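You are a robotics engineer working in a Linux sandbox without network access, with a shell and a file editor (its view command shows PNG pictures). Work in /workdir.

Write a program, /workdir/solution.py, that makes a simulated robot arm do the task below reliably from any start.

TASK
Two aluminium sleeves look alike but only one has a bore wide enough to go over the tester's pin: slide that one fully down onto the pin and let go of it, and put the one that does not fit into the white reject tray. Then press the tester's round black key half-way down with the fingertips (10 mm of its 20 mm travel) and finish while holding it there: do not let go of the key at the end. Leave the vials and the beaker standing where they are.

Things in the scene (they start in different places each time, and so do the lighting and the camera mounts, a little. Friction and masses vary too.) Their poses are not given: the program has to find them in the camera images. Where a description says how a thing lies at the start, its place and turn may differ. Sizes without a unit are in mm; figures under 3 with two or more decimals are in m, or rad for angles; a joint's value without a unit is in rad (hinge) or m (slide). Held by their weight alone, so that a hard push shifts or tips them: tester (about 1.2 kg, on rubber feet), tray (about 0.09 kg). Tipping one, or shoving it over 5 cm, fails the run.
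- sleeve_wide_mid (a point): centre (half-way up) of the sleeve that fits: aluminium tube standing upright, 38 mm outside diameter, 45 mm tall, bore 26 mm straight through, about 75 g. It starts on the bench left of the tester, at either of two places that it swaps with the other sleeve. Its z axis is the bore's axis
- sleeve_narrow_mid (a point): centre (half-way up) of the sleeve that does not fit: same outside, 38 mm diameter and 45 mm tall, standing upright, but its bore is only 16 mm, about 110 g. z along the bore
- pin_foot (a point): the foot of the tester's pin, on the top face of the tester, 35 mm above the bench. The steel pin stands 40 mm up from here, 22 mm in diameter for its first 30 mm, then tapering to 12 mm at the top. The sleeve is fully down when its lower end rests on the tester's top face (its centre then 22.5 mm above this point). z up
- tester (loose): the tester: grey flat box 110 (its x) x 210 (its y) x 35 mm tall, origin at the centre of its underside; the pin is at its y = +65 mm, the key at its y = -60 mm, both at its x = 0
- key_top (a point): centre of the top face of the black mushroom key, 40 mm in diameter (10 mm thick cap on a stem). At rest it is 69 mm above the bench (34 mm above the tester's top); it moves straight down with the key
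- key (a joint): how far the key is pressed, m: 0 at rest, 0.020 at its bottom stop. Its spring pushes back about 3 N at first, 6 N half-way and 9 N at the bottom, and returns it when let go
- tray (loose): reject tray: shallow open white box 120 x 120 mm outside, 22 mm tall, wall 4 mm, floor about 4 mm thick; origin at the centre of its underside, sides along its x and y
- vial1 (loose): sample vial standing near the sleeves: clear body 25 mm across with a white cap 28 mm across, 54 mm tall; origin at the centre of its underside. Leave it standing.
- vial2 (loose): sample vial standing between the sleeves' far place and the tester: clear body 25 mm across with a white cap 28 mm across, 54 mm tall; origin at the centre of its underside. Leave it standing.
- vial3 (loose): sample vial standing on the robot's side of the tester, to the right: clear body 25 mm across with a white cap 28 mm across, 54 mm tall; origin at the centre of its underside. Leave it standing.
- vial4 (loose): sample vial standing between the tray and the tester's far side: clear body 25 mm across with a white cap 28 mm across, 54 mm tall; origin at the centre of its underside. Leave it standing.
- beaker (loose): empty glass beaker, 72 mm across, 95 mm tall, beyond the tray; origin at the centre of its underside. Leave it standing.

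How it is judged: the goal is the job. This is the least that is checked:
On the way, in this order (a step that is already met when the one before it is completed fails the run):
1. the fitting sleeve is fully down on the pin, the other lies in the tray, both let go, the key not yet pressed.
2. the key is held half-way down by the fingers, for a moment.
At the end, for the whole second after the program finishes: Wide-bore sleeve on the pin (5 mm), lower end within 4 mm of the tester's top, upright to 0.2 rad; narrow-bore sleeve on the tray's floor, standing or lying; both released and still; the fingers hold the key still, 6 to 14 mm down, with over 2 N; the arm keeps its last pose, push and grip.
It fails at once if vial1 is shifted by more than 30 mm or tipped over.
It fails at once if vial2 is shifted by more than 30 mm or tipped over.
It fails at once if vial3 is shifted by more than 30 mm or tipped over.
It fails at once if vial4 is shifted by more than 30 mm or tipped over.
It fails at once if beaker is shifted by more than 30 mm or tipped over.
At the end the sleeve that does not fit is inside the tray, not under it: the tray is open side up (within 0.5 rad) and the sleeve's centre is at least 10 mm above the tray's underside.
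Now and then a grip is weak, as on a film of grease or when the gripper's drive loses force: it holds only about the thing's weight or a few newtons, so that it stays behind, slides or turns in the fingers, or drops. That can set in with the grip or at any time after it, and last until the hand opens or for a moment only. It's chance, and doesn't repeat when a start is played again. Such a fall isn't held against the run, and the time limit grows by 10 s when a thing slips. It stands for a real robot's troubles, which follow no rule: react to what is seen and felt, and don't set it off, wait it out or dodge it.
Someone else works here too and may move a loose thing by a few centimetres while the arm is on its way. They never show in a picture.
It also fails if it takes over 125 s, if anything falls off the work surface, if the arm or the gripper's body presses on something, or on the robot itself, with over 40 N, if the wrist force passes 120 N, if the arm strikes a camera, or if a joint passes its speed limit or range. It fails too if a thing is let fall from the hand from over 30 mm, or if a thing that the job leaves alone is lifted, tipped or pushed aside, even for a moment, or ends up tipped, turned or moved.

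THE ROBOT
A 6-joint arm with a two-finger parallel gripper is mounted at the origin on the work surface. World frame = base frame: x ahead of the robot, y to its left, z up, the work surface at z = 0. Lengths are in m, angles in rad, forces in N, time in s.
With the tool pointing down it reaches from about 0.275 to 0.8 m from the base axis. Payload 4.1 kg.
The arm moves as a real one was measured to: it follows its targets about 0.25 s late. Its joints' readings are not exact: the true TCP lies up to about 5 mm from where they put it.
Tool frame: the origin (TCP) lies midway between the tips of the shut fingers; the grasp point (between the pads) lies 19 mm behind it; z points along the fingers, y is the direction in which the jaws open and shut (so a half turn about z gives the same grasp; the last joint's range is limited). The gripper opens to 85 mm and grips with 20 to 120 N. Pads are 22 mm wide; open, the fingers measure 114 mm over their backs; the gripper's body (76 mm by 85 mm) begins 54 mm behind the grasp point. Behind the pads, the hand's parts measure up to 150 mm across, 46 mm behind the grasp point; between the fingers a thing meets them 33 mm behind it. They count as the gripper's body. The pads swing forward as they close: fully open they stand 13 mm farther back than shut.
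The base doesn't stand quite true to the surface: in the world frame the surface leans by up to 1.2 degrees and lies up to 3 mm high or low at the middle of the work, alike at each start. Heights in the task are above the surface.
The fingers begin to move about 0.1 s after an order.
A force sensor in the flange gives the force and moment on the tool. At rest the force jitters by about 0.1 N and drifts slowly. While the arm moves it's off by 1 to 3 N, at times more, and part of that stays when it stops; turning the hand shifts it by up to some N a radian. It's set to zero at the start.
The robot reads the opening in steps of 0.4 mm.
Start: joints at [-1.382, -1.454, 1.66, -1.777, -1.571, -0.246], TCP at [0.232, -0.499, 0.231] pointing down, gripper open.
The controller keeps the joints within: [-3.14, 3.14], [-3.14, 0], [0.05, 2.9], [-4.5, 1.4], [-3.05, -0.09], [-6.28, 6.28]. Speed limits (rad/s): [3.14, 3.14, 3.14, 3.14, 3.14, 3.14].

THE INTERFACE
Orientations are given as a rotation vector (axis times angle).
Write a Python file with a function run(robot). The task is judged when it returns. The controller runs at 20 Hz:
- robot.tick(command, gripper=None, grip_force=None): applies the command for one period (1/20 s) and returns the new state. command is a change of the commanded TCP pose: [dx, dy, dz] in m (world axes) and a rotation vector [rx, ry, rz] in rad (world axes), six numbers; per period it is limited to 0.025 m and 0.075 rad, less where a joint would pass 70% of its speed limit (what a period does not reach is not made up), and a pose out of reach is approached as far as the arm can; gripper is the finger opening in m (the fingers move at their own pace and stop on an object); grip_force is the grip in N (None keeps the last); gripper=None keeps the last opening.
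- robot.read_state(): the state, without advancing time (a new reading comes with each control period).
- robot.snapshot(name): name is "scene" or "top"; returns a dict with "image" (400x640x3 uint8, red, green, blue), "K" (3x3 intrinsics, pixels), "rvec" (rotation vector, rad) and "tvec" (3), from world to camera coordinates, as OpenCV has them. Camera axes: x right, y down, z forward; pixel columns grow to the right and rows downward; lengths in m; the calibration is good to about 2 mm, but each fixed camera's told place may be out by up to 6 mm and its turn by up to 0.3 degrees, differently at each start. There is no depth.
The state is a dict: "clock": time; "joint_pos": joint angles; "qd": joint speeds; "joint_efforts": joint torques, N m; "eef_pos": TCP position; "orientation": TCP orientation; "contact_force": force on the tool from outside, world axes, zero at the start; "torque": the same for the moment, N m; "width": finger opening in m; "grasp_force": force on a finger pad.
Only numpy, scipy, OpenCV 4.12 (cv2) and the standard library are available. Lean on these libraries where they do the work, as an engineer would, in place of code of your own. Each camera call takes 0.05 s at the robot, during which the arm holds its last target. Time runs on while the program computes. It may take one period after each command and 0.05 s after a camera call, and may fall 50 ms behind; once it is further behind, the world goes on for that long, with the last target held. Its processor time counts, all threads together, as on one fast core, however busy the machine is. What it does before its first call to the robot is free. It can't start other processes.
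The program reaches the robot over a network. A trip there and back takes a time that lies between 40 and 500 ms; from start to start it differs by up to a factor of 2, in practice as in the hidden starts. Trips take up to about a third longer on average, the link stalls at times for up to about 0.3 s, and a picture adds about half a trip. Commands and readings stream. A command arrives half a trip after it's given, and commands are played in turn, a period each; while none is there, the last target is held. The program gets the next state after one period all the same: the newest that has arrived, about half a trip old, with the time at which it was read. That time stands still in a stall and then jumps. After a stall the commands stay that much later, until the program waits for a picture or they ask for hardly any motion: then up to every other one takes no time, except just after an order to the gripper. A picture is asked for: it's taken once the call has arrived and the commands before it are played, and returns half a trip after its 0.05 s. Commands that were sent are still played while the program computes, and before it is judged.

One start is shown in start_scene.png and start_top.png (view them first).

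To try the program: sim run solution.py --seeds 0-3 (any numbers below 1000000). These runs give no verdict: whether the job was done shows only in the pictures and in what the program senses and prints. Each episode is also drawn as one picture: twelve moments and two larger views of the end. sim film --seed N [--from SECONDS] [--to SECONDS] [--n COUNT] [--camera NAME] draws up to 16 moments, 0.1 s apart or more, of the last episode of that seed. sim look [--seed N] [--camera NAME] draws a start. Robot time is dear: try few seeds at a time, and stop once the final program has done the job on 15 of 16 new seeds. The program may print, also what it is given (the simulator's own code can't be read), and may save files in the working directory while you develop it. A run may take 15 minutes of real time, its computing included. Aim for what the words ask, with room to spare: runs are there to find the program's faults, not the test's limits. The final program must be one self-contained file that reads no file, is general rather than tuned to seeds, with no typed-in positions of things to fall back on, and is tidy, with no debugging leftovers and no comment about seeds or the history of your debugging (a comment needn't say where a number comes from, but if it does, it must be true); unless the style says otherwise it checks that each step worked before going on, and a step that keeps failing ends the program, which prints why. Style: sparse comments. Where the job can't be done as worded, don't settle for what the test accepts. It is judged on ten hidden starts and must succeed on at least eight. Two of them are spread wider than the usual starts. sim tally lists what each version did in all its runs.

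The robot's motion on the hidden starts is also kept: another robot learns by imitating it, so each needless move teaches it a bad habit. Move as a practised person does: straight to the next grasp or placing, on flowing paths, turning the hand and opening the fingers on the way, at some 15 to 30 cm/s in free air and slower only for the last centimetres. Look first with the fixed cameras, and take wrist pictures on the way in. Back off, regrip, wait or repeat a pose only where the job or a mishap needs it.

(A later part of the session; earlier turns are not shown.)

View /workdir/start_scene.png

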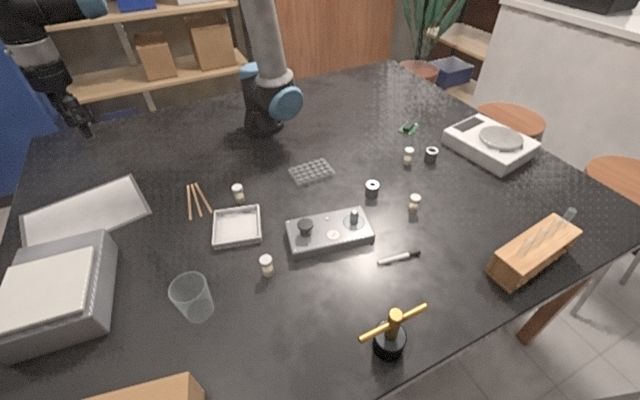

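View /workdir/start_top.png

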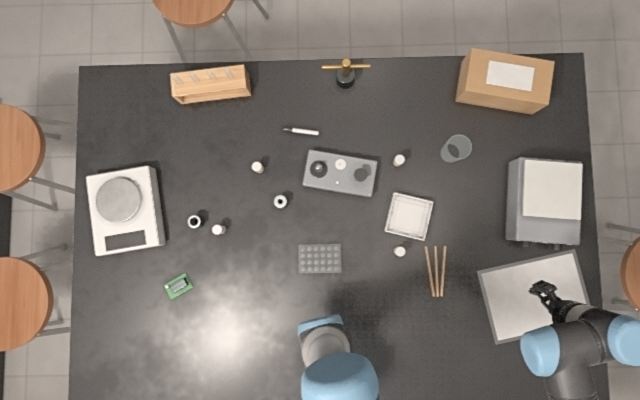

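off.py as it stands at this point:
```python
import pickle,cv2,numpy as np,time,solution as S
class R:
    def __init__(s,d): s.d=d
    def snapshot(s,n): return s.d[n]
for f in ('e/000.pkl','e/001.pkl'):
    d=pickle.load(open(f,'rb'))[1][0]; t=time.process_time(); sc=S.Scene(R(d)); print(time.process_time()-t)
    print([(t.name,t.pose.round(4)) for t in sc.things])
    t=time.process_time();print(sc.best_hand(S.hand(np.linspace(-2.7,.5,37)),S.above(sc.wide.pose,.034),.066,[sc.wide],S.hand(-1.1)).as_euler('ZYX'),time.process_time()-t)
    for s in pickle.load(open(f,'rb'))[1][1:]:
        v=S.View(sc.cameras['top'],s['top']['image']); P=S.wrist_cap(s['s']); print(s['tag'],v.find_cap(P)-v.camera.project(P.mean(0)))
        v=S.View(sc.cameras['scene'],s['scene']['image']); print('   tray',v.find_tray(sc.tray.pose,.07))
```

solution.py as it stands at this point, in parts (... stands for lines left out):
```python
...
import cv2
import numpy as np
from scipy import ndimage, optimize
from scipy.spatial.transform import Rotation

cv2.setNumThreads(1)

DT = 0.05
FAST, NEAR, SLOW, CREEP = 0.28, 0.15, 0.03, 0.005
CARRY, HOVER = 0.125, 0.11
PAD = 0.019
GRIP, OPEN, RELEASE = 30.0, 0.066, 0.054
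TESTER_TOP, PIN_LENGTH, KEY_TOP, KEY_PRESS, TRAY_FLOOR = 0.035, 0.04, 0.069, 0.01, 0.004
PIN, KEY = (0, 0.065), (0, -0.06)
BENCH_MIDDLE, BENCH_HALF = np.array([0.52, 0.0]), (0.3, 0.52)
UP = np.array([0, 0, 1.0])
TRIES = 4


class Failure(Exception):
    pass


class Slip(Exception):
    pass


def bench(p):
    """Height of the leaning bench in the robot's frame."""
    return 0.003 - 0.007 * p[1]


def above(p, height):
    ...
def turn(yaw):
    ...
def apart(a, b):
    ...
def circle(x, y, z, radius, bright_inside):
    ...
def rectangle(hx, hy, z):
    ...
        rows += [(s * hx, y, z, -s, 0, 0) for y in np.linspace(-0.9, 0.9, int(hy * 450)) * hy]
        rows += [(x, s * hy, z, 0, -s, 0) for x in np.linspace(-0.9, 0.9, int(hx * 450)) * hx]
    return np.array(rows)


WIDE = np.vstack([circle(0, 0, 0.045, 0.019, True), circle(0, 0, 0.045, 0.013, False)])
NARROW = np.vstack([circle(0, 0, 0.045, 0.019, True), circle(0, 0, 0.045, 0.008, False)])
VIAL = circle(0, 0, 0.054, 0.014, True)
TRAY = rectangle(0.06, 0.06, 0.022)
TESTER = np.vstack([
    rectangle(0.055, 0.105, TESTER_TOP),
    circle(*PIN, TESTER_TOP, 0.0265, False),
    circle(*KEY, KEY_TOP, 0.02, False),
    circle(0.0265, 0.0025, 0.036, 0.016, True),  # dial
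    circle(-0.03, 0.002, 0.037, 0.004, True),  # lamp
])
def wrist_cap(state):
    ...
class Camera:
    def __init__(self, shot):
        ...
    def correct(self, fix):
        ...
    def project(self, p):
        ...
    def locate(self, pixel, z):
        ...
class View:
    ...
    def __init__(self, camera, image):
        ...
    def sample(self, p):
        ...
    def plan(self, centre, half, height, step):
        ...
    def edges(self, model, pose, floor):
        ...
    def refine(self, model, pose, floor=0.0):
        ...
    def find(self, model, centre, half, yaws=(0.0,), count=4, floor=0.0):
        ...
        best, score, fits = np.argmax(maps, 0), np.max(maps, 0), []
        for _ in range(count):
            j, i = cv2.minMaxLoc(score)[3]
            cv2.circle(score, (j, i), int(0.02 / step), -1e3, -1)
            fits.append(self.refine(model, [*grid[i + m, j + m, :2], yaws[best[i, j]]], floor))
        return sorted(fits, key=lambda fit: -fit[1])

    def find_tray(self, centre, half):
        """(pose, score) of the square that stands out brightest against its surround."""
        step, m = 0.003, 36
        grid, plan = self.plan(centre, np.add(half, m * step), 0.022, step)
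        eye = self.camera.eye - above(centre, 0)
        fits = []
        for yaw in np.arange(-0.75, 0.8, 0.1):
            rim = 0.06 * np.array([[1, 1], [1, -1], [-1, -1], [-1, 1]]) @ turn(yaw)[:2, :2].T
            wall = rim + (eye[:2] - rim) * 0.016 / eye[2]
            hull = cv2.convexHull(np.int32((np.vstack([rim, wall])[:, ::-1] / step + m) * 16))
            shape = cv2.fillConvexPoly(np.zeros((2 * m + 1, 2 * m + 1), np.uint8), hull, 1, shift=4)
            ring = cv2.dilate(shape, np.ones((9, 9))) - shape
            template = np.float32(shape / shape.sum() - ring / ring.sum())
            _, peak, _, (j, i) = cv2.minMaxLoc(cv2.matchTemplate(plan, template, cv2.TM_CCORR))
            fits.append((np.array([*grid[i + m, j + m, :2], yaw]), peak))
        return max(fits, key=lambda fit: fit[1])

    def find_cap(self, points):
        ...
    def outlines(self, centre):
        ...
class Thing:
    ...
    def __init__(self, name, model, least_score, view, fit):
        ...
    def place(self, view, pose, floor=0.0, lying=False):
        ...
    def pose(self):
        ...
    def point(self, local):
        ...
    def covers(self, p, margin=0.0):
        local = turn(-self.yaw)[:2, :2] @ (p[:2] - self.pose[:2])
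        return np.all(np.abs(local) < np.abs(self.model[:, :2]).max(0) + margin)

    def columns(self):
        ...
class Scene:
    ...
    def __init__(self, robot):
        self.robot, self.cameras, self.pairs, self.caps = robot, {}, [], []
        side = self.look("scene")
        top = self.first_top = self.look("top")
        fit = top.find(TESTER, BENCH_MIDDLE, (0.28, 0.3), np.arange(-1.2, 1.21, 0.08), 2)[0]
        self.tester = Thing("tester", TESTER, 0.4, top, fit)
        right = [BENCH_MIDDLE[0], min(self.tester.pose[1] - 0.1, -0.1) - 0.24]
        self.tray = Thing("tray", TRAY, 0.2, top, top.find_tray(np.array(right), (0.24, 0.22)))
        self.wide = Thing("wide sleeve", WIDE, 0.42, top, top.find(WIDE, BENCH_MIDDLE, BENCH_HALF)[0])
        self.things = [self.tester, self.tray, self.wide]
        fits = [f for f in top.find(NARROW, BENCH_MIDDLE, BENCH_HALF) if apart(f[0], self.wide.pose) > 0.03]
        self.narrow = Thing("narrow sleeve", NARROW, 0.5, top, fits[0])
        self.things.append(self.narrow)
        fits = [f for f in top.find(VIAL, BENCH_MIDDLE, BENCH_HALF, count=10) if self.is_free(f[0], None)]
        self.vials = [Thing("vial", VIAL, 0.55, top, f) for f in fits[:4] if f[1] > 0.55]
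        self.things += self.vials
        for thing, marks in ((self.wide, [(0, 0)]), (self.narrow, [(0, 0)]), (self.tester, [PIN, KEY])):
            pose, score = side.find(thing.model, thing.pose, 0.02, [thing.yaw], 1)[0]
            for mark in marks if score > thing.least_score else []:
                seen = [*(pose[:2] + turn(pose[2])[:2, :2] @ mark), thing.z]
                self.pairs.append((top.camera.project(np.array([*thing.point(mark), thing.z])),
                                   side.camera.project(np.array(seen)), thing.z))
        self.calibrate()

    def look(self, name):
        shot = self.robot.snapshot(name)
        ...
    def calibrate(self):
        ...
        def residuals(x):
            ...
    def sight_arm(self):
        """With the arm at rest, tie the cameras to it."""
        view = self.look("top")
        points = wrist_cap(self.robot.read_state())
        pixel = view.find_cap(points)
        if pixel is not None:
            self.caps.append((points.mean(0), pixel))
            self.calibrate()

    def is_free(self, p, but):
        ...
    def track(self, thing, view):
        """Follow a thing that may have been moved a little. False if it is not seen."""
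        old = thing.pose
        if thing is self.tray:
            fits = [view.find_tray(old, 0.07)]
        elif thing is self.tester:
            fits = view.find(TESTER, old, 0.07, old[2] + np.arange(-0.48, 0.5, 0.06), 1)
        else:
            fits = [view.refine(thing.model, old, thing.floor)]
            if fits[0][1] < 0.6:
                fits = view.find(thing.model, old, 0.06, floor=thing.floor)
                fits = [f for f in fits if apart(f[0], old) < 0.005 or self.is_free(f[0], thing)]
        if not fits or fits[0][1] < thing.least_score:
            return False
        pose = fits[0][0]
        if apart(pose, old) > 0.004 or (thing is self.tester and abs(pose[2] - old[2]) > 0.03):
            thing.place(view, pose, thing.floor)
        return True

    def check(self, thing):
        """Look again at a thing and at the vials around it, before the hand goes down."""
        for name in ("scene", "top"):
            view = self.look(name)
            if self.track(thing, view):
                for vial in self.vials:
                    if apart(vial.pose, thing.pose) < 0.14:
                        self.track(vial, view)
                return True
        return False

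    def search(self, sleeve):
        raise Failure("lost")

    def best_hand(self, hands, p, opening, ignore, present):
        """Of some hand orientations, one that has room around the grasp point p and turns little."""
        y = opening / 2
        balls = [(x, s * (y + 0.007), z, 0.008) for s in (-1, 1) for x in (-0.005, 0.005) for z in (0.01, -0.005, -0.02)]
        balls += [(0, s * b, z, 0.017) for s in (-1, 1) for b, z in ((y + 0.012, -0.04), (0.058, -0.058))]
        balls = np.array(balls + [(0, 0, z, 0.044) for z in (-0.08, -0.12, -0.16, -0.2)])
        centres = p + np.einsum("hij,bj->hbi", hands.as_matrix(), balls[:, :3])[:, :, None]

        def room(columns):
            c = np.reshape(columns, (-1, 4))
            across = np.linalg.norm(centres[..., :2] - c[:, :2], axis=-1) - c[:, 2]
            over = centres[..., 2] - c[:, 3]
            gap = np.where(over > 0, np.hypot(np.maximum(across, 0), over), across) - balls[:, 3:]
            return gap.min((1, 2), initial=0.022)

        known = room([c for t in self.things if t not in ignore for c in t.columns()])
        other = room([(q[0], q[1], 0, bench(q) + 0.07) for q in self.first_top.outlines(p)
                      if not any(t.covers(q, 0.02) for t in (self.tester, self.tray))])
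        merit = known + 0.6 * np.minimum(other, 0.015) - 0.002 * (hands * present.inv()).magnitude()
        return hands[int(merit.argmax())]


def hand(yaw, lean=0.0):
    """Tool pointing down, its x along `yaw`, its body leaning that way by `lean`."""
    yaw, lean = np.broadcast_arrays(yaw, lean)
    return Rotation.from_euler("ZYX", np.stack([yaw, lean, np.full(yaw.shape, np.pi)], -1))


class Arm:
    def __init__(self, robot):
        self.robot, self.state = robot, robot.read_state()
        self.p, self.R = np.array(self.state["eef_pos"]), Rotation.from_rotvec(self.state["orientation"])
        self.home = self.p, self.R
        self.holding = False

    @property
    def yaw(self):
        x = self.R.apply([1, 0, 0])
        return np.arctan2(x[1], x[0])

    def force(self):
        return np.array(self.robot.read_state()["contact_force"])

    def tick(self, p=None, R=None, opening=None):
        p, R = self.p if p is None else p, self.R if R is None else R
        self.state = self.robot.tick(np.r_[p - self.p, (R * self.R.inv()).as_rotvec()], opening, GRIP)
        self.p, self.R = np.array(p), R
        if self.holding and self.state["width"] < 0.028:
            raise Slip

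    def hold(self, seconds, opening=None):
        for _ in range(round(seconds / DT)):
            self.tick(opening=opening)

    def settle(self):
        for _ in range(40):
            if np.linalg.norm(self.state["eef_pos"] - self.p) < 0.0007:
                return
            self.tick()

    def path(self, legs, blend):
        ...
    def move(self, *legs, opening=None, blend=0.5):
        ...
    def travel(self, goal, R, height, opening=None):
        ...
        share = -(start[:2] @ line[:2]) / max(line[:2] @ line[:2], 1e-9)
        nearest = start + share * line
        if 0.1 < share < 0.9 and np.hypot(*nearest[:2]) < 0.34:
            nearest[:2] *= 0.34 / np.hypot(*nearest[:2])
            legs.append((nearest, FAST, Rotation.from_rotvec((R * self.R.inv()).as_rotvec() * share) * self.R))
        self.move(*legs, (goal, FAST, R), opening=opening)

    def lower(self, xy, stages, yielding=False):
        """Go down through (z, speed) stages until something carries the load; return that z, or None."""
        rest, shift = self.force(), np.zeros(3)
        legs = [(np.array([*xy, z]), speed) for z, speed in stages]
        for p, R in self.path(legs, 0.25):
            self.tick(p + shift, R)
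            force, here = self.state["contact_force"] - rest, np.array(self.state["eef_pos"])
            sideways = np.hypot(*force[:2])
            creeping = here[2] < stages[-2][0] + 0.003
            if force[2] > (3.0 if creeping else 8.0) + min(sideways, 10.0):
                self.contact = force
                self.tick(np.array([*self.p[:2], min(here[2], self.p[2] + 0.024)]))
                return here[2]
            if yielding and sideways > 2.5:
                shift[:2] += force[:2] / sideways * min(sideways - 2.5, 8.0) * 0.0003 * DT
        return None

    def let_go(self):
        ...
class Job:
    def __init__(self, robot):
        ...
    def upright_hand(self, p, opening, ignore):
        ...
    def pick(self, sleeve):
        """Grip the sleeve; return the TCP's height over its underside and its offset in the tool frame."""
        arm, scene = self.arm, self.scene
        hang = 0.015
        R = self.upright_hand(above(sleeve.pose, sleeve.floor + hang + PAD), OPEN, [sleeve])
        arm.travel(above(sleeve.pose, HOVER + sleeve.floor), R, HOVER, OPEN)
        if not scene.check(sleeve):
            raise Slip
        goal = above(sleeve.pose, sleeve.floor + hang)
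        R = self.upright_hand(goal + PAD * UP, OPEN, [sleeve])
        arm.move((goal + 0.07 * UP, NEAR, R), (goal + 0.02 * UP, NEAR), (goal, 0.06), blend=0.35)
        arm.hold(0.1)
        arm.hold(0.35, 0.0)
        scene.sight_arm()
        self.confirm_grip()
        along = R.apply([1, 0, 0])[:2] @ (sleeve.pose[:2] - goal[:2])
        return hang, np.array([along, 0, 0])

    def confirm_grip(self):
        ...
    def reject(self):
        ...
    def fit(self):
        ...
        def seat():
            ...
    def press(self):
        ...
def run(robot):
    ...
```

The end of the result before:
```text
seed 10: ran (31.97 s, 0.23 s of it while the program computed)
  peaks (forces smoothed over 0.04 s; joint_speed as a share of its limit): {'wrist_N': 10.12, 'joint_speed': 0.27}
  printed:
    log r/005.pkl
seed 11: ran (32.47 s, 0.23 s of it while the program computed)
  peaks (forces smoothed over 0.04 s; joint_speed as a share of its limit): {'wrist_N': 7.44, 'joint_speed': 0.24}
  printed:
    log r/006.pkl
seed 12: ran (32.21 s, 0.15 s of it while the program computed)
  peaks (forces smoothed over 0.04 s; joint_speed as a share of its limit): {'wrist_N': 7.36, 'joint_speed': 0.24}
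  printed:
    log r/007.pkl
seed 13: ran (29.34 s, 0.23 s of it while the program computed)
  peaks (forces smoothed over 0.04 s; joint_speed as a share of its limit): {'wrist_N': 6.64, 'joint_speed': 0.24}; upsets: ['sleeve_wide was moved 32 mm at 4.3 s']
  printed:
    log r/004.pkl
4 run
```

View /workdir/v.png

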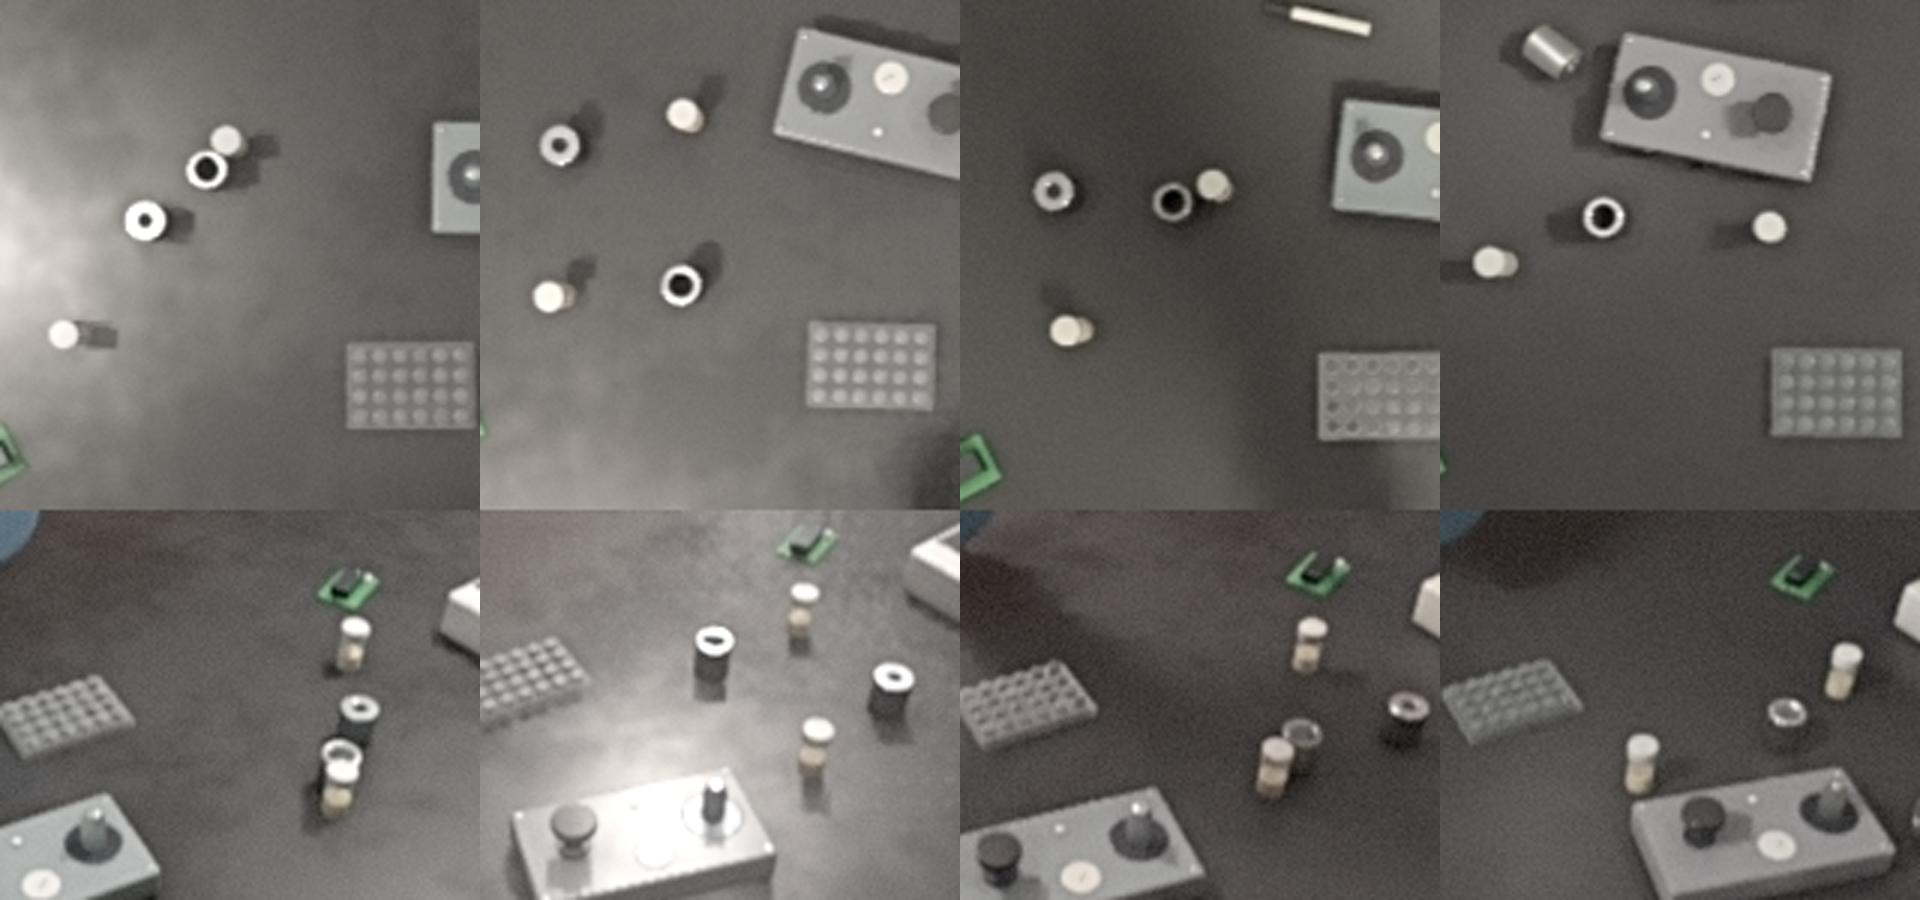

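```bash
cd /workdir; python3 - <<'E'
s=open('solution.py').read()
def rep(a,b):
    global s
    assert s.count(a)==1,a
    s=s.replace(a,b)
rep("FAST, NEAR, SLOW, CREEP = 0.28, 0.15, 0.03, 0.005","FAST, NEAR, SLOW, CREEP = 0.28, 0.15, 0.03, 0.002")
rep("PAD = 0.019\nGRIP, OPEN, RELEASE = 30.0, 0.066, 0.054","PAD = 0.019\nGRIP = 30.0\nOPEN_WIDE, OPEN, RELEASE = 0.066, 0.058, 0.054\nHELD_MIN, HELD_MAX = 0.03, 0.043")
rep('''class Slip(Exception):
    pass''','''class Lost(Exception):
    """The sleeve is not where it should be."""''')
rep('''class Failure(Exception):
    pass''','''class Failure(Exception):
    """The job cannot go on."""''')
rep('"""Height of the leaning bench in the robot\'s frame."""','"""Height of the leaning bench in the robot\'s frame, as measured by touch."""')
rep("VIAL = circle","LYING = rectangle(0.0225, 0.019, 0.022)\nVIAL = circle")
rep('''            ring = cv2.dilate(shape, np.ones((9, 9))) - shape
            template = np.float32(shape / shape.sum() - ring / ring.sum())
            _, peak, _, (j, i) = cv2.minMaxLoc(cv2.matchTemplate(plan, template, cv2.TM_CCORR))
''','''            ring = cv2.dilate(shape, np.ones((9, 9))) - shape
            side = np.round((bearing - yaw) / (np.pi / 2)) % 4
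            templates = [np.float32(shape / shape.sum() - r / r.sum()) for r in (ring * (side == k) for k in range(4))]
            contrast = np.sort([cv2.matchTemplate(plan, t, cv2.TM_CCORR) for t in templates], axis=0)
            _, peak, _, (j, i) = cv2.minMaxLoc(contrast[:2].mean(0), mask)
''')
rep('''    def find_tray(self, centre, half):
        """(pose, score) of the square that stands out brightest against its surround."""''','''    def find_tray(self, centre, half, tester):
        """(pose, score) of the square that stands out brightest on its two weakest sides."""''')
rep('''        eye = self.camera.eye - above(centre, 0)
        fits = []''','''        eye = self.camera.eye - above(centre, 0)
        mask = np.uint8(~tester.covers(grid[m:-m, m:-m], 0.03))
        bearing = np.arctan2(*np.mgrid[-m:m + 1, -m:m + 1][::-1])
        fits = []''')
rep('''        local = turn(-self.yaw)[:2, :2] @ (p[:2] - self.pose[:2])
        return np.all(np.abs(local) < np.abs(self.model[:, :2]).max(0) + margin)''','''        local = (p[..., :2] - self.pose[:2]) @ turn(self.yaw)[:2, :2]
        return np.all(np.abs(local) < np.abs(self.model[:, :2]).max(0) + margin, axis=-1)''')
rep('''        right = [BENCH_MIDDLE[0], min(self.tester.pose[1] - 0.1, -0.1) - 0.24]
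        self.tray = Thing("tray", TRAY, 0.2, top, top.find_tray(np.array(right), (0.24, 0.22)))
''','''        self.tray = Thing("tray", TRAY, 0.12, top, top.find_tray(BENCH_MIDDLE - (0, 0.26), (0.26, 0.3), self.tester))
        self.empty_tray = self.tray_floor(top)
''')
rep("view.find_tray(old, 0.07)","view.find_tray(old, 0.07, self.tester)")
rep('''        if apart(pose, old) > 0.004 or (thing is self.tester and abs(pose[2] - old[2]) > 0.03):''','''        tolerance = 0.008 if thing.model is VIAL or thing is self.tray else 0.004
        if apart(pose, old) > tolerance or (thing is self.tester and abs(pose[2] - old[2]) > 0.03):''')
rep('''            self.calibrate()

    def is_free''','''            self.calibrate()
        return view

    def is_free''')
a=s.index("    def check(self, thing):"); b=s.index("    def best_hand")
s=s[:a]+'''    def check(self, thing):
        """Look again at a thing and at the vials around it. Returns a view that shows it, or None."""
        for name in ("scene", "top"):
            view = self.look(name)
            if self.track(thing, view):
                for vial in self.vials:
                    if apart(vial.pose, thing.pose) < 0.14:
                        self.track(vial, view)
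                return view
        return None

    def tray_floor(self, top):
        grid = np.mgrid[-20:21, -20:21, 0:1][..., 0].transpose(1, 2, 0) * 0.0025
        plan = np.log(top.sample(grid @ turn(self.tray.yaw).T + above(self.tray.pose, 0.015)))
        return plan - np.median(plan)

    def tray_is_filled(self, top):
        change = np.abs(self.tray_floor(top) - self.empty_tray)
        return cv2.blur(change, (13, 13))[6:-6, 6:-6].max() > 0.1

    def is_on_pin(self, view):
        pin = self.tester.point(PIN)
        pose, score = view.refine(WIDE, [*pin, 0], TESTER_TOP)
        return score > 0.35 and apart(pose, pin) < 0.006

    def is_other(self, p, sleeve):
        return any(apart(p, t.pose) < 0.022 for t in self.things if t not in (sleeve, self.tester, self.tray))

    def find_standing(self, sleeve, top, side):
        """Look all over the bench; the second view tells how high the sleeve stands."""
        for pose, score in top.find(sleeve.model, BENCH_MIDDLE, BENCH_HALF, count=5):
            if score < 0.72 or self.is_other(pose, sleeve):
                continue
            pixel = top.camera.project(above(pose, 0.045))
            floors = np.arange(0, 0.075, 0.002)
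            poses = [[*top.camera.locate(pixel, bench(pose) + f + 0.045)[:2], 0] for f in floors]
            scores = [side.edges(sleeve.model, p, f)[3].mean() for p, f in zip(poses, floors)]
            best = int(np.argmax(scores))
            if scores[best] > 0.35:
                best = best if floors[best] > 0.007 else 0
                sleeve.place(top, poses[best], floors[best])
                return True
        return False

    def find_lying(self, sleeve, top):
        """Look where the picture differs from the first one; the highlight runs along the axis."""
        step = 0.003
        grid, plan = top.plan(BENCH_MIDDLE, (0.36, 0.6), 0.022, step)
        change = cv2.blur(np.abs(plan - self.first_top.plan(BENCH_MIDDLE, (0.36, 0.6), 0.022, step)[1]), (11, 11))
        change[self.tray.covers(grid)] = 0
        fits = []
        for _ in range(8):
            _, peak, _, (j, i) = cv2.minMaxLoc(change)
            cv2.circle(change, (j, i), int(0.035 / step), 0, -1)
            floor = TESTER_TOP if self.tester.covers(grid[i, j]) else 0.0
            if peak > 0.12:
                pose, score = top.find(LYING, grid[i, j], 0.025, np.arange(0, np.pi, 0.15), 1, floor)[0]
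                patch = top.plan(pose, 0.012, floor + 0.033, 0.001)[1]
                slope = np.reshape(np.gradient(patch), (2, -1))
                spread, axes = np.linalg.eigh(slope @ slope.T)
                if spread[1] > 3 * spread[0] and not self.is_other(pose, sleeve):
                    pose[2] = np.arctan2(axes[1, 0], axes[0, 0])
                    centre, score = top.find(LYING, pose, 0.008, [pose[2]], 1, floor)[0]
                    fits.append((score, [*centre[:2], pose[2]], floor))
        if not fits or max(fits)[0] < 0.3:
            return False
        sleeve.place(top, *max(fits)[1:], lying=True)
        return True

'''+s[b:]
rep('''"""Of some hand orientations, one that has room around the grasp point p and turns little."""''','''"""Of some orientations at the grasp point p, one that has room and turns little, and its room."""''')
rep('''        return hands[int(merit.argmax())]''','''        wrist = np.hypot(*(p - hands.apply([0, 0, 0.245]))[:, :2].T)
        known[(wrist < 0.27) | (wrist > 0.81)] = -1
        best = int((known + merit).argmax())
        return hands[best], known[best]''')
rep("merit = known + 0.6","merit = 0.6")
rep("< 0.028:\n            raise Slip\n\n    def hold","< HELD_MIN:\n            raise Lost\n\n    def hold")
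a=s.index("    def settle(self):"); b=s.index("    def path(")
s=s[:a]+'''    def wait_for(self, condition, opening=None):
        for _ in range(40):
            self.tick(opening=opening)
            if condition(self.state):
                return

    def settle(self):
        self.wait_for(lambda state: np.linalg.norm(state["eef_pos"] - self.p) < 0.001)

'''+s[b:]
a=s.index("    def lower(")
s=s[:a]+'''    def lower(self, goal, stages, yielding=False):
        """Go down through (height over the goal, speed) stages, then creep until the load is carried.
        Returns the height over the goal at which that was felt, or 0."""
        rest, shift = self.force(), np.zeros(3)
        stages = [*stages, (-0.0005, 0.012), (-0.008, CREEP)]
        for p, R in self.path([(goal + height * UP, speed) for height, speed in stages], 0.25):
            self.tick(p + shift, R)
            force, height = self.state["contact_force"] - rest, self.state["eef_pos"][2] - goal[2]
            sideways = np.hypot(*force[:2])
            if force[2] > (3.0 if height < 0.005 else 8.0) + min(sideways, 10.0):
                rise = goal[2] + height - self.p[2]
                for step in np.diff(np.linspace(0, rise, int(abs(rise) / 0.02) + 2)):
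                    self.tick(self.p + step * UP)
                return height
            if yielding and sideways > 2.5:
                shift[:2] += force[:2] / sideways * min(sideways - 2.5, 8.0) * 0.0003 * DT
        return 0.0

    def confirm_grip(self):
        for _ in range(TRIES):
            self.wait_for(lambda state: state["width"] < HELD_MAX)
            if self.state["grasp_force"] < 0.6 * GRIP:
                self.hold(0.15)
            if not HELD_MIN < self.state["width"] < HELD_MAX:
                raise Lost
            if self.state["grasp_force"] > 0.6 * GRIP:
                self.holding = True
                return
            print("Weak grip; gripping again.")
            self.hold(0.3, RELEASE)
            self.wait_for(lambda state: state["width"] > HELD_MAX, 0.0)
        raise Failure("the grip stays weak")

    def let_go(self):
        self.holding = False
        self.hold(0.2, RELEASE)


class Job:
    def __init__(self, robot):
        self.scene = Scene(robot)
        self.arm = Arm(robot)
        self.wide_start = self.scene.wide.pose
        self.over_key = False

    def choose_hand(self, p, opening, ignore, hands=None):
        if hands is None:
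            hands = hand(self.arm.yaw + np.linspace(-np.pi / 2, np.pi / 2, 37))
        R, room = self.scene.best_hand(hands, p, opening, ignore, self.arm.R)
        if room < -0.005:
            raise Failure(f"no room or reach for the hand at {np.round(p, 3)}")
        return R

    def see(self, thing):
        view = self.scene.check(thing)
        if view is None:
            raise Failure(f"cannot see the {thing.name}")
        return view

    def close_on(self, goal, R):
        self.arm.move((goal + 0.065 * UP, NEAR, R), (goal + 0.02 * UP, NEAR), (goal, 0.06), blend=0.35)
        self.arm.hold(0.1)
        self.arm.hold(0.35, 0.0)

    def pick(self, sleeve, just_found):
        """Grip a sleeve from above. Returns where the middle of its underside is, in the tool frame."""
        arm, scene = self.arm, self.scene
        hang = 0.006 if sleeve.lying else 0.015
        opening = OPEN if scene.caps else OPEN_WIDE
        hands = hand(sleeve.yaw + np.array([0, np.pi])) if sleeve.lying else None

        def plan():
            goal = above(sleeve.pose, sleeve.floor + hang)
            return goal, self.choose_hand(goal + PAD * UP, opening, [sleeve], hands)

        goal, R = plan()
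        arm.travel(above(goal, HOVER + sleeve.floor), R, HOVER, opening)
        if not sleeve.lying:
            if scene.check(sleeve) is None and not just_found:
                raise Lost
            goal, R = plan()
        self.close_on(goal, R)
        scene.sight_arm()
        arm.confirm_grip()
        return np.array([R.apply([1, 0, 0])[:2] @ (sleeve.pose[:2] - goal[:2]), 0, hang])

    def stand_up(self, sleeve):
        """Grip the lying sleeve with the hand leaning one way, and set it down leaning the other way."""
        arm, scene = self.arm, self.scene
        lean, centre = np.pi / 4, np.array([0, 0, -0.01])
        p = above(sleeve.pose, sleeve.floor + 0.019)
        hands = hand(sleeve.yaw + np.array([0, 0, np.pi, np.pi]), [lean, -lean, lean, -lean])
        R = self.choose_hand(p + 0.006 * UP, OPEN, [sleeve], hands)
        hands = hand(R.as_euler("ZYX")[0] + np.linspace(-1.6, 1.6, 17), -R.as_euler("ZYX")[1])
        spots = [above(q, 0.0225) for q in ([self.wide_start] if sleeve.floor else [p, self.wide_start])]
        spot = max(spots, key=lambda q: scene.best_hand(hands, q + 0.006 * UP, RELEASE, [sleeve], R)[1])
        upright = self.choose_hand(spot + 0.006 * UP, RELEASE, [sleeve], hands)
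        arm.travel(above(p - R.apply(centre), HOVER + sleeve.floor), R, HOVER, OPEN)
        self.close_on(p - R.apply(centre), R)
        arm.confirm_grip()
        self.set_down(sleeve, spot, upright, centre)

    def set_down(self, sleeve, spot, R, offset):
        """Stand the sleeve on the bench, with the tool-frame point `offset` at the spot."""
        goal = spot - R.apply(offset)
        self.arm.travel(above(goal, CARRY), R, CARRY)
        self.arm.settle()
        self.arm.lower(goal + 0.003 * UP, [(0.03, 0.1), (0.004, SLOW)])
        self.arm.let_go()
        self.arm.hold(0.2)
        sleeve.place(self.scene.first_top, [*spot[:2], 0])

    def reject(self, just_found):
        arm, scene = self.arm, self.scene
        hang = self.pick(scene.narrow, just_found)[2]
        R = self.choose_hand(above(scene.tray.pose, TRAY_FLOOR + hang + PAD), RELEASE, [scene.narrow])
        arm.travel(above(scene.tray.pose, CARRY), R, CARRY)
        self.see(scene.tray)
        arm.lower(above(scene.tray.pose, TRAY_FLOOR + hang), [(0.045, NEAR), (0.018, 0.08), (0.003, SLOW)])
        arm.let_go()
        scene.track(scene.wide, scene.sight_arm())

    def fit(self, just_found):
        arm, scene, wide = self.arm, self.scene, self.scene.wide
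        if wide.lying:
            self.stand_up(wide)
            just_found = False
        offset = self.pick(wide, just_found)
        picked_with = arm.R
        grasp_point = above(scene.tester.point(PIN), TESTER_TOP + offset[2] + PAD)
        R = self.choose_hand(grasp_point, RELEASE, [wide, scene.tester])

        def seat():
            return above(scene.tester.point(PIN), TESTER_TOP) - R.apply(offset)

        arm.travel(above(seat(), CARRY), R, CARRY)
        self.see(scene.tester)
        if apart(arm.p, seat()) > 0.004:
            arm.move((above(seat(), CARRY), NEAR), blend=0.3)
        stages = [(PIN_LENGTH + 0.006, 0.1), (PIN_LENGTH - 0.012, 0.02), (0.003, SLOW)]
        if arm.lower(seat(), stages, yielding=True) > PIN_LENGTH - 0.012:
            print("The sleeve missed the pin; putting it down to grip it afresh.")
            arm.move((above(arm.p, CARRY), NEAR))
            arm.settle()
            scene.sight_arm()
            self.set_down(wide, above(wide.pose, wide.floor), picked_with, offset)
            return False
        arm.let_go()
        arm.hold(0.2)
        if not (scene.is_on_pin(self.go_over_key()) or scene.is_on_pin(scene.look("top"))):
            raise Lost
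        return True

    def recover(self, sleeve):
        """Find a lost sleeve again. True if it came to rest where it belongs."""
        arm, scene = self.arm, self.scene
        arm.holding = self.over_key = False
        print(f"Lost the {sleeve.name}; looking for it.")
        arm.move((np.array([*arm.p[:2], max(arm.p[2], bench(arm.p) + HOVER)]), NEAR), opening=OPEN, blend=0.3)
        side = scene.look("scene")
        pose, score = side.find(sleeve.model, sleeve.pose, 0.012, count=1, floor=sleeve.floor)[0]
        if score > 0.65 and not scene.is_other(pose, sleeve):
            sleeve.place(side, pose, sleeve.floor)
            return False
        top = scene.look("top")
        if not scene.find_standing(sleeve, top, side):
            arm.travel(*arm.home, HOVER)
            side, top = scene.look("scene"), scene.look("top")
            for thing in scene.things:
                if thing is not sleeve:
                    scene.track(thing, top)
            if sleeve is scene.narrow and scene.tray_is_filled(top):
                return True
            if not (scene.find_standing(sleeve, top, side) or scene.find_lying(sleeve, top)):
                raise Failure(f"cannot find the {sleeve.name}")
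        if sleeve is scene.narrow:
            return scene.tray.covers(sleeve.pose, -0.015) and sleeve.floor < 0.015
        return scene.is_on_pin(top) and not sleeve.lying and abs(sleeve.floor - TESTER_TOP) < 0.007

    def deliver(self, sleeve, step):
        just_found = False
        for _ in range(TRIES):
            try:
                if step(just_found) is not False:
                    break
            except Lost:
                just_found = True
                if self.recover(sleeve):
                    break
        else:
            raise Failure(f"could not deliver the {sleeve.name}")
        self.scene.things.remove(sleeve)

    def go_over_key(self):
        self.arm.travel(above(self.scene.tester.point(KEY), HOVER), self.arm.R, HOVER, 0.0)
        self.over_key = True
        return self.see(self.scene.tester)

    def press(self):
        arm = self.arm
        for _ in range(TRIES):
            if not self.over_key:
                self.go_over_key()
            self.over_key = False
            top, rest, felt = above(self.scene.tester.point(KEY), KEY_TOP), arm.force()[2], []
            poses = arm.path([(top + 0.025 * UP, NEAR), (top + 0.008 * UP, 0.08), (top - KEY_PRESS * UP, SLOW)], 0.3)
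            for p, R in poses + poses[-1:] * 22:
                arm.tick(p, R)
                felt.append((arm.state["eef_pos"][2], arm.state["contact_force"][2] - rest))
                if felt[-1][1] > 20:
                    break
            z, force = np.transpose(felt)
            if 3 < force[-1] < 12:
                # The key's top is where its spring law best explains the forces felt.
                levels = top[2] + np.arange(-0.012, 0.012, 0.00025)
                depth = levels[:, None] - z
                level = levels[np.std(force - (3 + 300 * depth) * (depth > 0), axis=1).argmin()]
                error = level - KEY_PRESS - arm.p[2]
                if abs(error) > 0.0015:
                    arm.move((arm.p + error * UP, SLOW), blend=0.3)
                    arm.settle()
                print(f"Done: holding the key {(level - arm.state['eef_pos'][2]) * 1000:.1f} mm down "
                      f"with {arm.force()[2] - rest:.1f} N.")
                return
        raise Failure("the key's spring was not felt")


def run(robot):
    try:
        job = Job(robot)
        job.deliver(job.scene.narrow, job.reject)
        job.deliver(job.scene.wide, job.fit)
        job.press()
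    except Failure as reason:
        print(f"Stopped: {reason}.")
'''
rep("        scene.track(scene.wide, scene.sight_arm())\n","        scene.track(scene.wide, scene.sight_arm())\n        return True\n")
rep("if step(just_found) is not False:","if step(just_found):")
open('solution.py','w').write(s)
E
cat > off.py <<'E'
import pickle,cv2,numpy as np,time,glob,solution as S
np.set_printoptions(suppress=True,precision=3)
class R:
    def __init__(s,d): s.d=d
    def snapshot(s,n): return s.d[n]
d0=pickle.load(open('d/000.pkl','rb'))
rooms=[]
for s in range(100,160):
    d={n:dict(d0[n][0],image=cv2.imread(f'L/{n}_{s}.png')[...,::-1].copy()) for n in ('top','scene')}
    d['scene']['image']*=0
    t=time.process_time();sc=S.Scene(R(d));t=time.process_time()-t
    rm=[sc.best_hand(S.hand(np.linspace(-2.7,.5,37)),S.above(x.pose,.034),.066,[x],S.hand(-1.1))[1] for x in (sc.wide,sc.narrow)]
    print(s,sc.tray.pose,round(sc.first_top.find_tray(sc.tray.pose,.01,sc.tester)[1],2),len(sc.vials),np.array(rm),round(t,2))
for k,f in enumerate(sorted(glob.glob('r/*.pkl'))[:8]):
    sh=pickle.load(open(f,'rb'))[1]; sc=S.Scene(R({h['name']:h for h in sh[:2]})); V=[S.View(sc.cameras[h['name']],h['image']) for h in sh]
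    if k<4:
        print([ (v.find_tray(sc.tray.pose,.07,sc.tester)[0]-sc.tray.pose,round(v.find_tray(sc.tray.pose,.07,sc.tester)[1],2)) for v in V[4:5]])
        print('fill',[cv2.blur(np.abs(sc.tray_floor(V[i])-sc.empty_tray),(13,13))[6:-6,6:-6].max() for i in (3,7)])
        for i in (8,9): pin=sc.tester.point(S.PIN);p,s_=V[i].refine(S.WIDE,[*pin,0],.035);print(' pin',p[:2]-pin,s_, V[i].find(S.TESTER,sc.tester.pose,.02,[sc.tester.yaw],1)[0][1])
    else:
        top,side=V[-2:]
        print('fill',cv2.blur(np.abs(sc.tray_floor(top)-sc.empty_tray),(13,13))[6:-6,6:-6].max())
        for x in (sc.wide,sc.narrow): print(x.name,sc.find_standing(x,top,side),x.pose,x.floor)
        for x in (sc.narrow,): t=time.process_time();print('  lying',sc.find_lying(x,top),x.pose,time.process_time()-t)
E
python3 off.py
```

```text
100 [ 0.502 -0.365  0.25 ] 0.53 4 [0.022 0.022] 0.34
101 [ 0.589 -0.353  0.25 ] 0.73 4 [0.022 0.022] 0.31
102 [ 0.259 -0.482 -0.65 ] 0.18 4 [0.022 0.022] 0.29
103 [ 0.409 -0.401  0.05 ] 0.78 4 [0.022 0.022] 0.29
104 [ 0.469 -0.293 -0.05 ] 0.59 4 [0.022 0.022] 0.31
105 [ 0.436 -0.371 -0.05 ] 0.7 4 [0.022 0.022] 0.29
106 [ 0.502 -0.371 -0.15 ] 0.84 4 [0.022 0.022] 0.29
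107 [ 0.475 -0.215  0.25 ] 0.69 4 [0.022 0.022] 0.29
108 [ 0.448 -0.329  0.15 ] 0.78 4 [0.022 0.022] 0.28
109 [ 0.46  -0.383 -0.05 ] 0.63 4 [0.022 0.022] 0.28
110 [ 0.532 -0.266  0.15 ] 0.41 4 [0.022 0.022] 0.29
111 [ 0.433 -0.257  0.25 ] 0.6 4 [0.022 0.022] 0.29
112 [ 0.484 -0.344 -0.15 ] 0.77 4 [0.022 0.022] 0.29
113 [ 0.529 -0.389 -0.25 ] 0.65 4 [0.022 0.022] 0.29
114 [ 0.463 -0.206 -0.05 ] 0.78 4 [0.022 0.022] 0.29
115 [ 0.508 -0.392 -0.05 ] 0.76 4 [0.022 0.022] 0.29
116 [ 0.409 -0.419  0.05 ] 0.54 4 [0.022 0.022] 0.29
117 [ 0.421 -0.335 -0.05 ] 0.69 4 [0.022 0.022] 0.29
118 [ 0.484 -0.407  0.25 ] 0.68 4 [0.022 0.022] 0.29
119 [ 0.442 -0.41  -0.35 ] 0.76 4 [0.022 0.022] 0.29
120 [ 0.499 -0.251 -0.05 ] 0.68 4 [0.022 0.022] 0.29
121 [ 0.451 -0.398 -0.05 ] 0.72 4 [0.022 0.022] 0.29
122 [ 0.544 -0.251 -0.25 ] 0.71 4 [0.022 0.022] 0.3
123 [ 0.418 -0.197 -0.15 ] 0.76 4 [0.022 0.022] 0.29
124 [ 0.487 -0.281  0.05 ] 0.46 4 [0.022 0.022] 0.29
125 [ 0.526 -0.419  0.25 ] 0.69 4 [0.022 0.022] 0.29
126 [ 0.532 -0.353  0.25 ] 0.72 4 [0.022 0.022] 0.29
127 [ 0.46  -0.362  0.05 ] 0.69 4 [0.022 0.022] 0.29
128 [ 0.535 -0.377  0.05 ] 0.81 4 [0.022 0.022] 0.28
129 [ 0.454 -0.395 -0.05 ] 0.6 4 [0.022 0.022] 0.28
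130 [ 0.418 -0.263 -0.05 ] 0.75 4 [0.022 0.022] 0.28
131 [ 0.457 -0.281  0.05 ] 0.6 4 [0.022 0.022] 0.29
132 [ 0.415 -0.224  0.25 ] 0.77 4 [0.022 0.022] 0.28
133 [ 0.514 -0.287  0.25 ] 0.81 4 [0.022 0.022] 0.29
134 [ 0.547 -0.224  0.05 ] 0.56 4 [0.022 0.022] 0.29
135 [ 0.463 -0.338 -0.05 ] 0.82 4 [0.022 0.022] 0.28
136 [ 0.613 -0.26  -0.15 ] 0.71 4 [0.022 0.022] 0.28
137 [ 0.487 -0.434 -0.05 ] 0.78 4 [0.022 0.022] 0.29
138 [ 0.475 -0.242 -0.25 ] 0.66 4 [0.022 0.022] 0.28
139 [ 0.46  -0.395 -0.25 ] 0.77 4 [0.022 0.022] 0.29
140 [ 0.475 -0.329 -0.15 ] 0.76 4 [0.022 0.022] 0.28
141 [ 0.448 -0.446 -0.15 ] 0.7 4 [0.022 0.022] 0.29
142 [ 0.487 -0.218 -0.15 ] 0.71 4 [0.022 0.022] 0.29
143 [ 0.559 -0.326 -0.25 ] 0.35 4 [0.022 0.022] 0.29
144 [ 0.571 -0.224  0.15 ] 0.62 4 [0.021 0.022] 0.29
145 [ 0.574 -0.275  0.15 ] 0.66 4 [0.022 0.022] 0.29
146 [ 0.487 -0.32   0.15 ] 0.78 4 [0.022 0.022] 0.28
147 [ 0.505 -0.296  0.15 ] 0.32 4 [0.022 0.022] 0.29
148 [ 0.487 -0.365 -0.15 ] 0.6 4 [0.022 0.022] 0.29
149 [ 0.445 -0.41   0.25 ] 0.37 4 [0.022 0.022] 0.28
150 [ 0.436 -0.38  -0.25 ] 0.61 4 [0.022 0.022] 0.29
151 [ 0.511 -0.395  0.15 ] 0.82 4 [0.022 0.022] 0.29
152 [ 0.586 -0.188 -0.05 ] 0.61 4 [0.022 0.022] 0.29
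153 [ 0.466 -0.302  0.05 ] 0.62 4 [0.022 0.022] 0.28
154 [ 0.442 -0.23   0.15 ] 0.72 4 [0.022 0.022] 0.28
155 [ 0.523 -0.284  0.15 ] 0.68 4 [0.022 0.022] 0.28
156 [ 0.439 -0.314  0.05 ] 0.4 4 [0.022 0.022] 0.28
157 [ 0.448 -0.245  0.15 ] 0.77 4 [0.022 0.022] 0.28
158 [ 0.463 -0.332  0.25 ] 0.69 4 [0.022 0.022] 0.28
159 [ 0.514 -0.398  0.25 ] 0.73 4 [0.022 0.022] 0.28
[(array([-0.006,  0.   , -0.1  ]), 0.46)]
fill [np.float32(0.06624194), np.float32(0.19043542)]
 pin [ 0.003 -0.002] 0.23043294 0.6743068
 pin [0.001 0.001] 0.9318493 0.667367
[(array([-0.006, -0.018,  0.6  ]), 0.19)]
fill [np.float32(0.058939308), np.float32(0.2150451)]
 pin [0.006 0.004] 0.07155067 0.7230655
 pin [0.001 0.001] 0.8669737 0.67071563
[(array([-0.003,  0.   , -0.1  ]), 0.73)]
fill [np.float32(0.005555091), np.float32(0.16959846)]
 pin [ 0.004 -0.   ] 0.25951338 0.79111934
 pin [0.002 0.003] 0.8330786 0.77865356
[(array([-0.003, -0.003,  0.   ]), 0.67)]
fill [np.float32(0.07654484), np.float32(0.18027098)]
 pin [-0.005  0.002] 0.08017147 0.7622372
 pin [0.001 0.002] 0.8545451 0.7395427
fill 0.004027578
wide sleeve True [0.562 0.239 0.   ] 0.0
narrow sleeve True [0.512 0.299 0.   ] 0.0
  lying False [0.512 0.299 0.   ] 0.12678495199999773
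fill 0.0035023717
wide sleeve True [0.424 0.228 0.   ] 0.0
narrow sleeve True [0.558 0.352 0.   ] 0.0
  lying False [0.558 0.352 0.   ] 0.12092479500000053
fill 0.0057835975
wide sleeve True [0.533 0.243 0.   ] 0.0
narrow sleeve True [0.545 0.361 0.   ] 0.0
  lying True [ 0.249 -0.619 -1.609] 0.11869252900000049
fill 0.0040136287
wide sleeve True [0.518 0.266 0.   ] 0.0
narrow sleeve False [0.647 0.321 0.   ] 0.0
  lying True [ 0.686  0.329 -2.266] 0.12154296900000006
```

```bash
cd /workdir; cat > t5.py <<'E'
import pickle,cv2,numpy as np,time,glob,solution as S
np.set_printoptions(suppress=True,precision=3,linewidth=200)
class R:
    def __init__(s,d): s.d=d
    def snapshot(s,n): return s.d[n]
M=np.vstack([S.rectangle(.06,.06,.022),S.rectangle(.06,.06,0.002)])
d0=pickle.load(open('d/000.pkl','rb'))
for s in range(100,160):
    d={n:dict(d0[n][0],image=cv2.imread(f'L/{n}_{s}.png')[...,::-1].copy()) for n in ('top','scene')}
    d['scene']['image']*=0
    sc=S.Scene(R(d));t=time.process_time()
    f=sc.first_top.find(M,S.BENCH_MIDDLE-(0,.26),(.26,.3),np.arange(-.8,.79,.08),10)
    f=[x for x in f if not sc.tester.covers(x[0],.02)]; o=[x[1] for x in f if S.apart(x[0],f[0][0])>.03]
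    print(s,f[0][0]-sc.tray.pose,f'{f[0][1]:.2f}',np.array(o[:1]),round(time.process_time()-t,2),end=' ; ' if s%2==0 else '\n')
ims=[]
for k,f in enumerate(sorted(glob.glob('r/*.pkl'))[:4]):
    sh=pickle.load(open(f,'rb'))[1]; sc=S.Scene(R({h['name']:h for h in sh[:2]})); V=[S.View(sc.cameras[h['name']],h['image']) for h in sh]
    for i in (0,1,4): print([(x[0]-sc.tray.pose,round(float(x[1]),2)) for x in V[i].find(M,sc.tray.pose,.07,sc.tray.yaw+np.arange(-.48,.5,.06),2)])
    ims.append(cv2.resize(cv2.getRectSubPix(V[4].rgb,(120,120),tuple(V[4].camera.project(S.above(sc.tray.pose,.02)))),None,fx=3,fy=3))
cv2.imwrite('v.png',np.hstack(ims)[...,::-1])
E
python3 t5.py
```

View /workdir/v.png

```text
100 [-0.    -0.001  0.001] 0.73 [0.335] 0.08 ; 101 [-0.24   0.382 -0.274] 0.46 [0.447] 0.08
102 [0.322 0.163 0.688] 0.49 [0.317] 0.08 ; 103 [-0.    -0.001  0.029] 0.69 [0.374] 0.08
104 [-0.001  0.001 -0.028] 0.56 [0.235] 0.08 ; 105 [-0.002 -0.     0.044] 0.55 [0.421] 0.08
106 [-0.001 -0.002 -0.021] 0.57 [0.399] 0.08 ; 107 [0.    0.    0.029] 0.79 [0.352] 0.08
108 [ 0.    -0.001  0.059] 0.48 [0.418] 0.1 ; 109 [-0.001 -0.006  0.004] 0.70 [0.467] 0.08
110 [-0.002  0.    -0.048] 0.56 [0.47] 0.08 ; 111 [ 0.001 -0.002  0.03 ] 0.73 [0.316] 0.08
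112 [-0.002  0.001 -0.022] 0.52 [0.334] 0.08 ; 113 [-0.001 -0.002  0.03 ] 0.52 [0.34] 0.08
114 [-0.085  0.246  0.025] 0.44 [0.417] 0.08 ; 115 [-0.127  0.432  0.045] 0.42 [0.399] 0.07
116 [-0.002 -0.002 -0.022] 0.59 [0.385] 0.08 ; 117 [-0.001 -0.    -0.038] 0.68 [0.502] 0.07
118 [ 0.    -0.001  0.014] 0.60 [0.422] 0.07 ; 119 [-0.076  0.446  0.331] 0.40 [0.397] 0.08
120 [-0.002  0.    -0.031] 0.78 [0.306] 0.07 ; 121 [-0.    -0.002 -0.02 ] 0.62 [0.298] 0.07
122 [-0.001 -0.001 -0.002] 0.62 [0.372] 0.08 ; 123 [-0.001 -0.001 -0.005] 0.82 [0.382] 0.08
124 [ 0.    -0.    -0.029] 0.50 [0.454] 0.08 ; 125 [ 0.002 -0.002 -0.017] 0.71 [0.388] 0.08
126 [ 0.001 -0.002  0.004] 0.65 [0.424] 0.08 ; 127 [-0.002 -0.002  0.04 ] 0.72 [0.343] 0.08
128 [ 0.001 -0.002 -0.038] 0.72 [0.362] 0.08 ; 129 [ 0.002 -0.002 -0.035] 0.56 [0.394] 0.08
130 [ 0.001 -0.003  0.021] 0.80 [0.306] 0.08 ; 131 [ 0.002 -0.001 -0.041] 0.69 [0.462] 0.08
132 [-0.002 -0.     0.008] 0.69 [0.388] 0.08 ; 133 [ 0.001 -0.001 -0.031] 0.68 [0.372] 0.08
134 [ 0.    -0.     0.033] 0.61 [0.3] 0.08 ; 135 [-0.001 -0.002  0.053] 0.72 [0.339] 0.08
136 [-0.228  0.306  0.135] 0.46 [0.381] 0.08 ; 137 [-0.002 -0.002 -0.044] 0.65 [0.463] 0.08
138 [-0.001 -0.001  0.05 ] 0.66 [0.323] 0.08 ; 139 [-0.003 -0.     0.037] 0.67 [0.379] 0.08
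140 [-0.    -0.002 -0.036] 0.55 [0.343] 0.08 ; 141 [-0.125  0.477  0.126] 0.44 [0.424] 0.08
142 [-0.001  0.001 -0.01 ] 0.43 [0.418] 0.08 ; 143 [-0.225  0.347  0.24 ] 0.43 [0.41] 0.08
144 [ 0.001 -0.002  0.032] 0.58 [0.307] 0.08 ; 145 [-0.001  0.002 -0.002] 0.53 [0.388] 0.08
146 [-0.    -0.001 -0.036] 0.73 [0.314] 0.08 ; 147 [-0.001  0.    -0.043] 0.66 [0.474] 0.08
148 [-0.001  0.    -0.013] 0.49 [0.477] 0.08 ; 149 [ 0.001 -0.002  0.007] 0.54 [0.422] 0.08
150 [ 0.001  0.    -0.038] 0.51 [0.426] 0.08 ; 151 [-0.001 -0.002  0.04 ] 0.73 [0.352] 0.08
152 [-0.     0.001 -0.024] 0.56 [0.449] 0.08 ; 153 [-0.002 -0.001 -0.037] 0.73 [0.31] 0.08
154 [-0.001  0.003  0.044] 0.74 [0.347] 0.08 ; 155 [-0.   -0.    0.03] 0.58 [0.295] 0.08
156 [-0.001 -0.001 -0.03 ] 0.70 [0.44] 0.08 ; 157 [ 0.002 -0.001 -0.041] 0.76 [0.345] 0.09
158 [ 0.001 -0.002  0.052] 0.55 [0.221] 0.08 ; 159 [-0.002 -0.001 -0.012] 0.70 [0.451] 0.08
[(array([ 0.003,  0.   , -0.046]), 0.65), (array([-0.016,  0.002, -0.05 ]), 0.31)]
[(array([ 0.002,  0.002, -0.046]), 0.66), (array([-0.001, -0.024, -0.049]), 0.31)]
[(array([ 0.003, -0.   , -0.043]), 0.59), (array([-0.016,  0.002, -0.049]), 0.35)]
[(array([ 0.001, -0.003,  0.049]), 0.37), (array([ 0.019, -0.006,  0.059]), 0.21)]
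[(array([-0.   , -0.   ,  0.051]), 0.61), (array([0.002, 0.012, 0.054]), 0.35)]
[(array([ 0.001, -0.003,  0.06 ]), 0.32), (array([-0.023, -0.002,  0.16 ]), 0.13)]
[(array([-0.003, -0.002, -0.05 ]), 0.64), (array([ 0.014, -0.005, -0.046]), 0.42)]
[(array([-0.003, -0.002, -0.054]), 0.66), (array([-0.008, -0.026, -0.051]), 0.32)]
[(array([-0.003, -0.002, -0.052]), 0.62), (array([ 0.014, -0.005, -0.048]), 0.4)]
[(array([ 0.001, -0.004, -0.044]), 0.65), (array([-0.021,  0.003, -0.016]), 0.37)]
[(array([-0.001, -0.002, -0.051]), 0.67), (array([ 0.008,  0.026, -0.049]), 0.35)]
[(array([ 0.001, -0.003, -0.032]), 0.7), (array([-0.021,  0.003, -0.007]), 0.39)]
```

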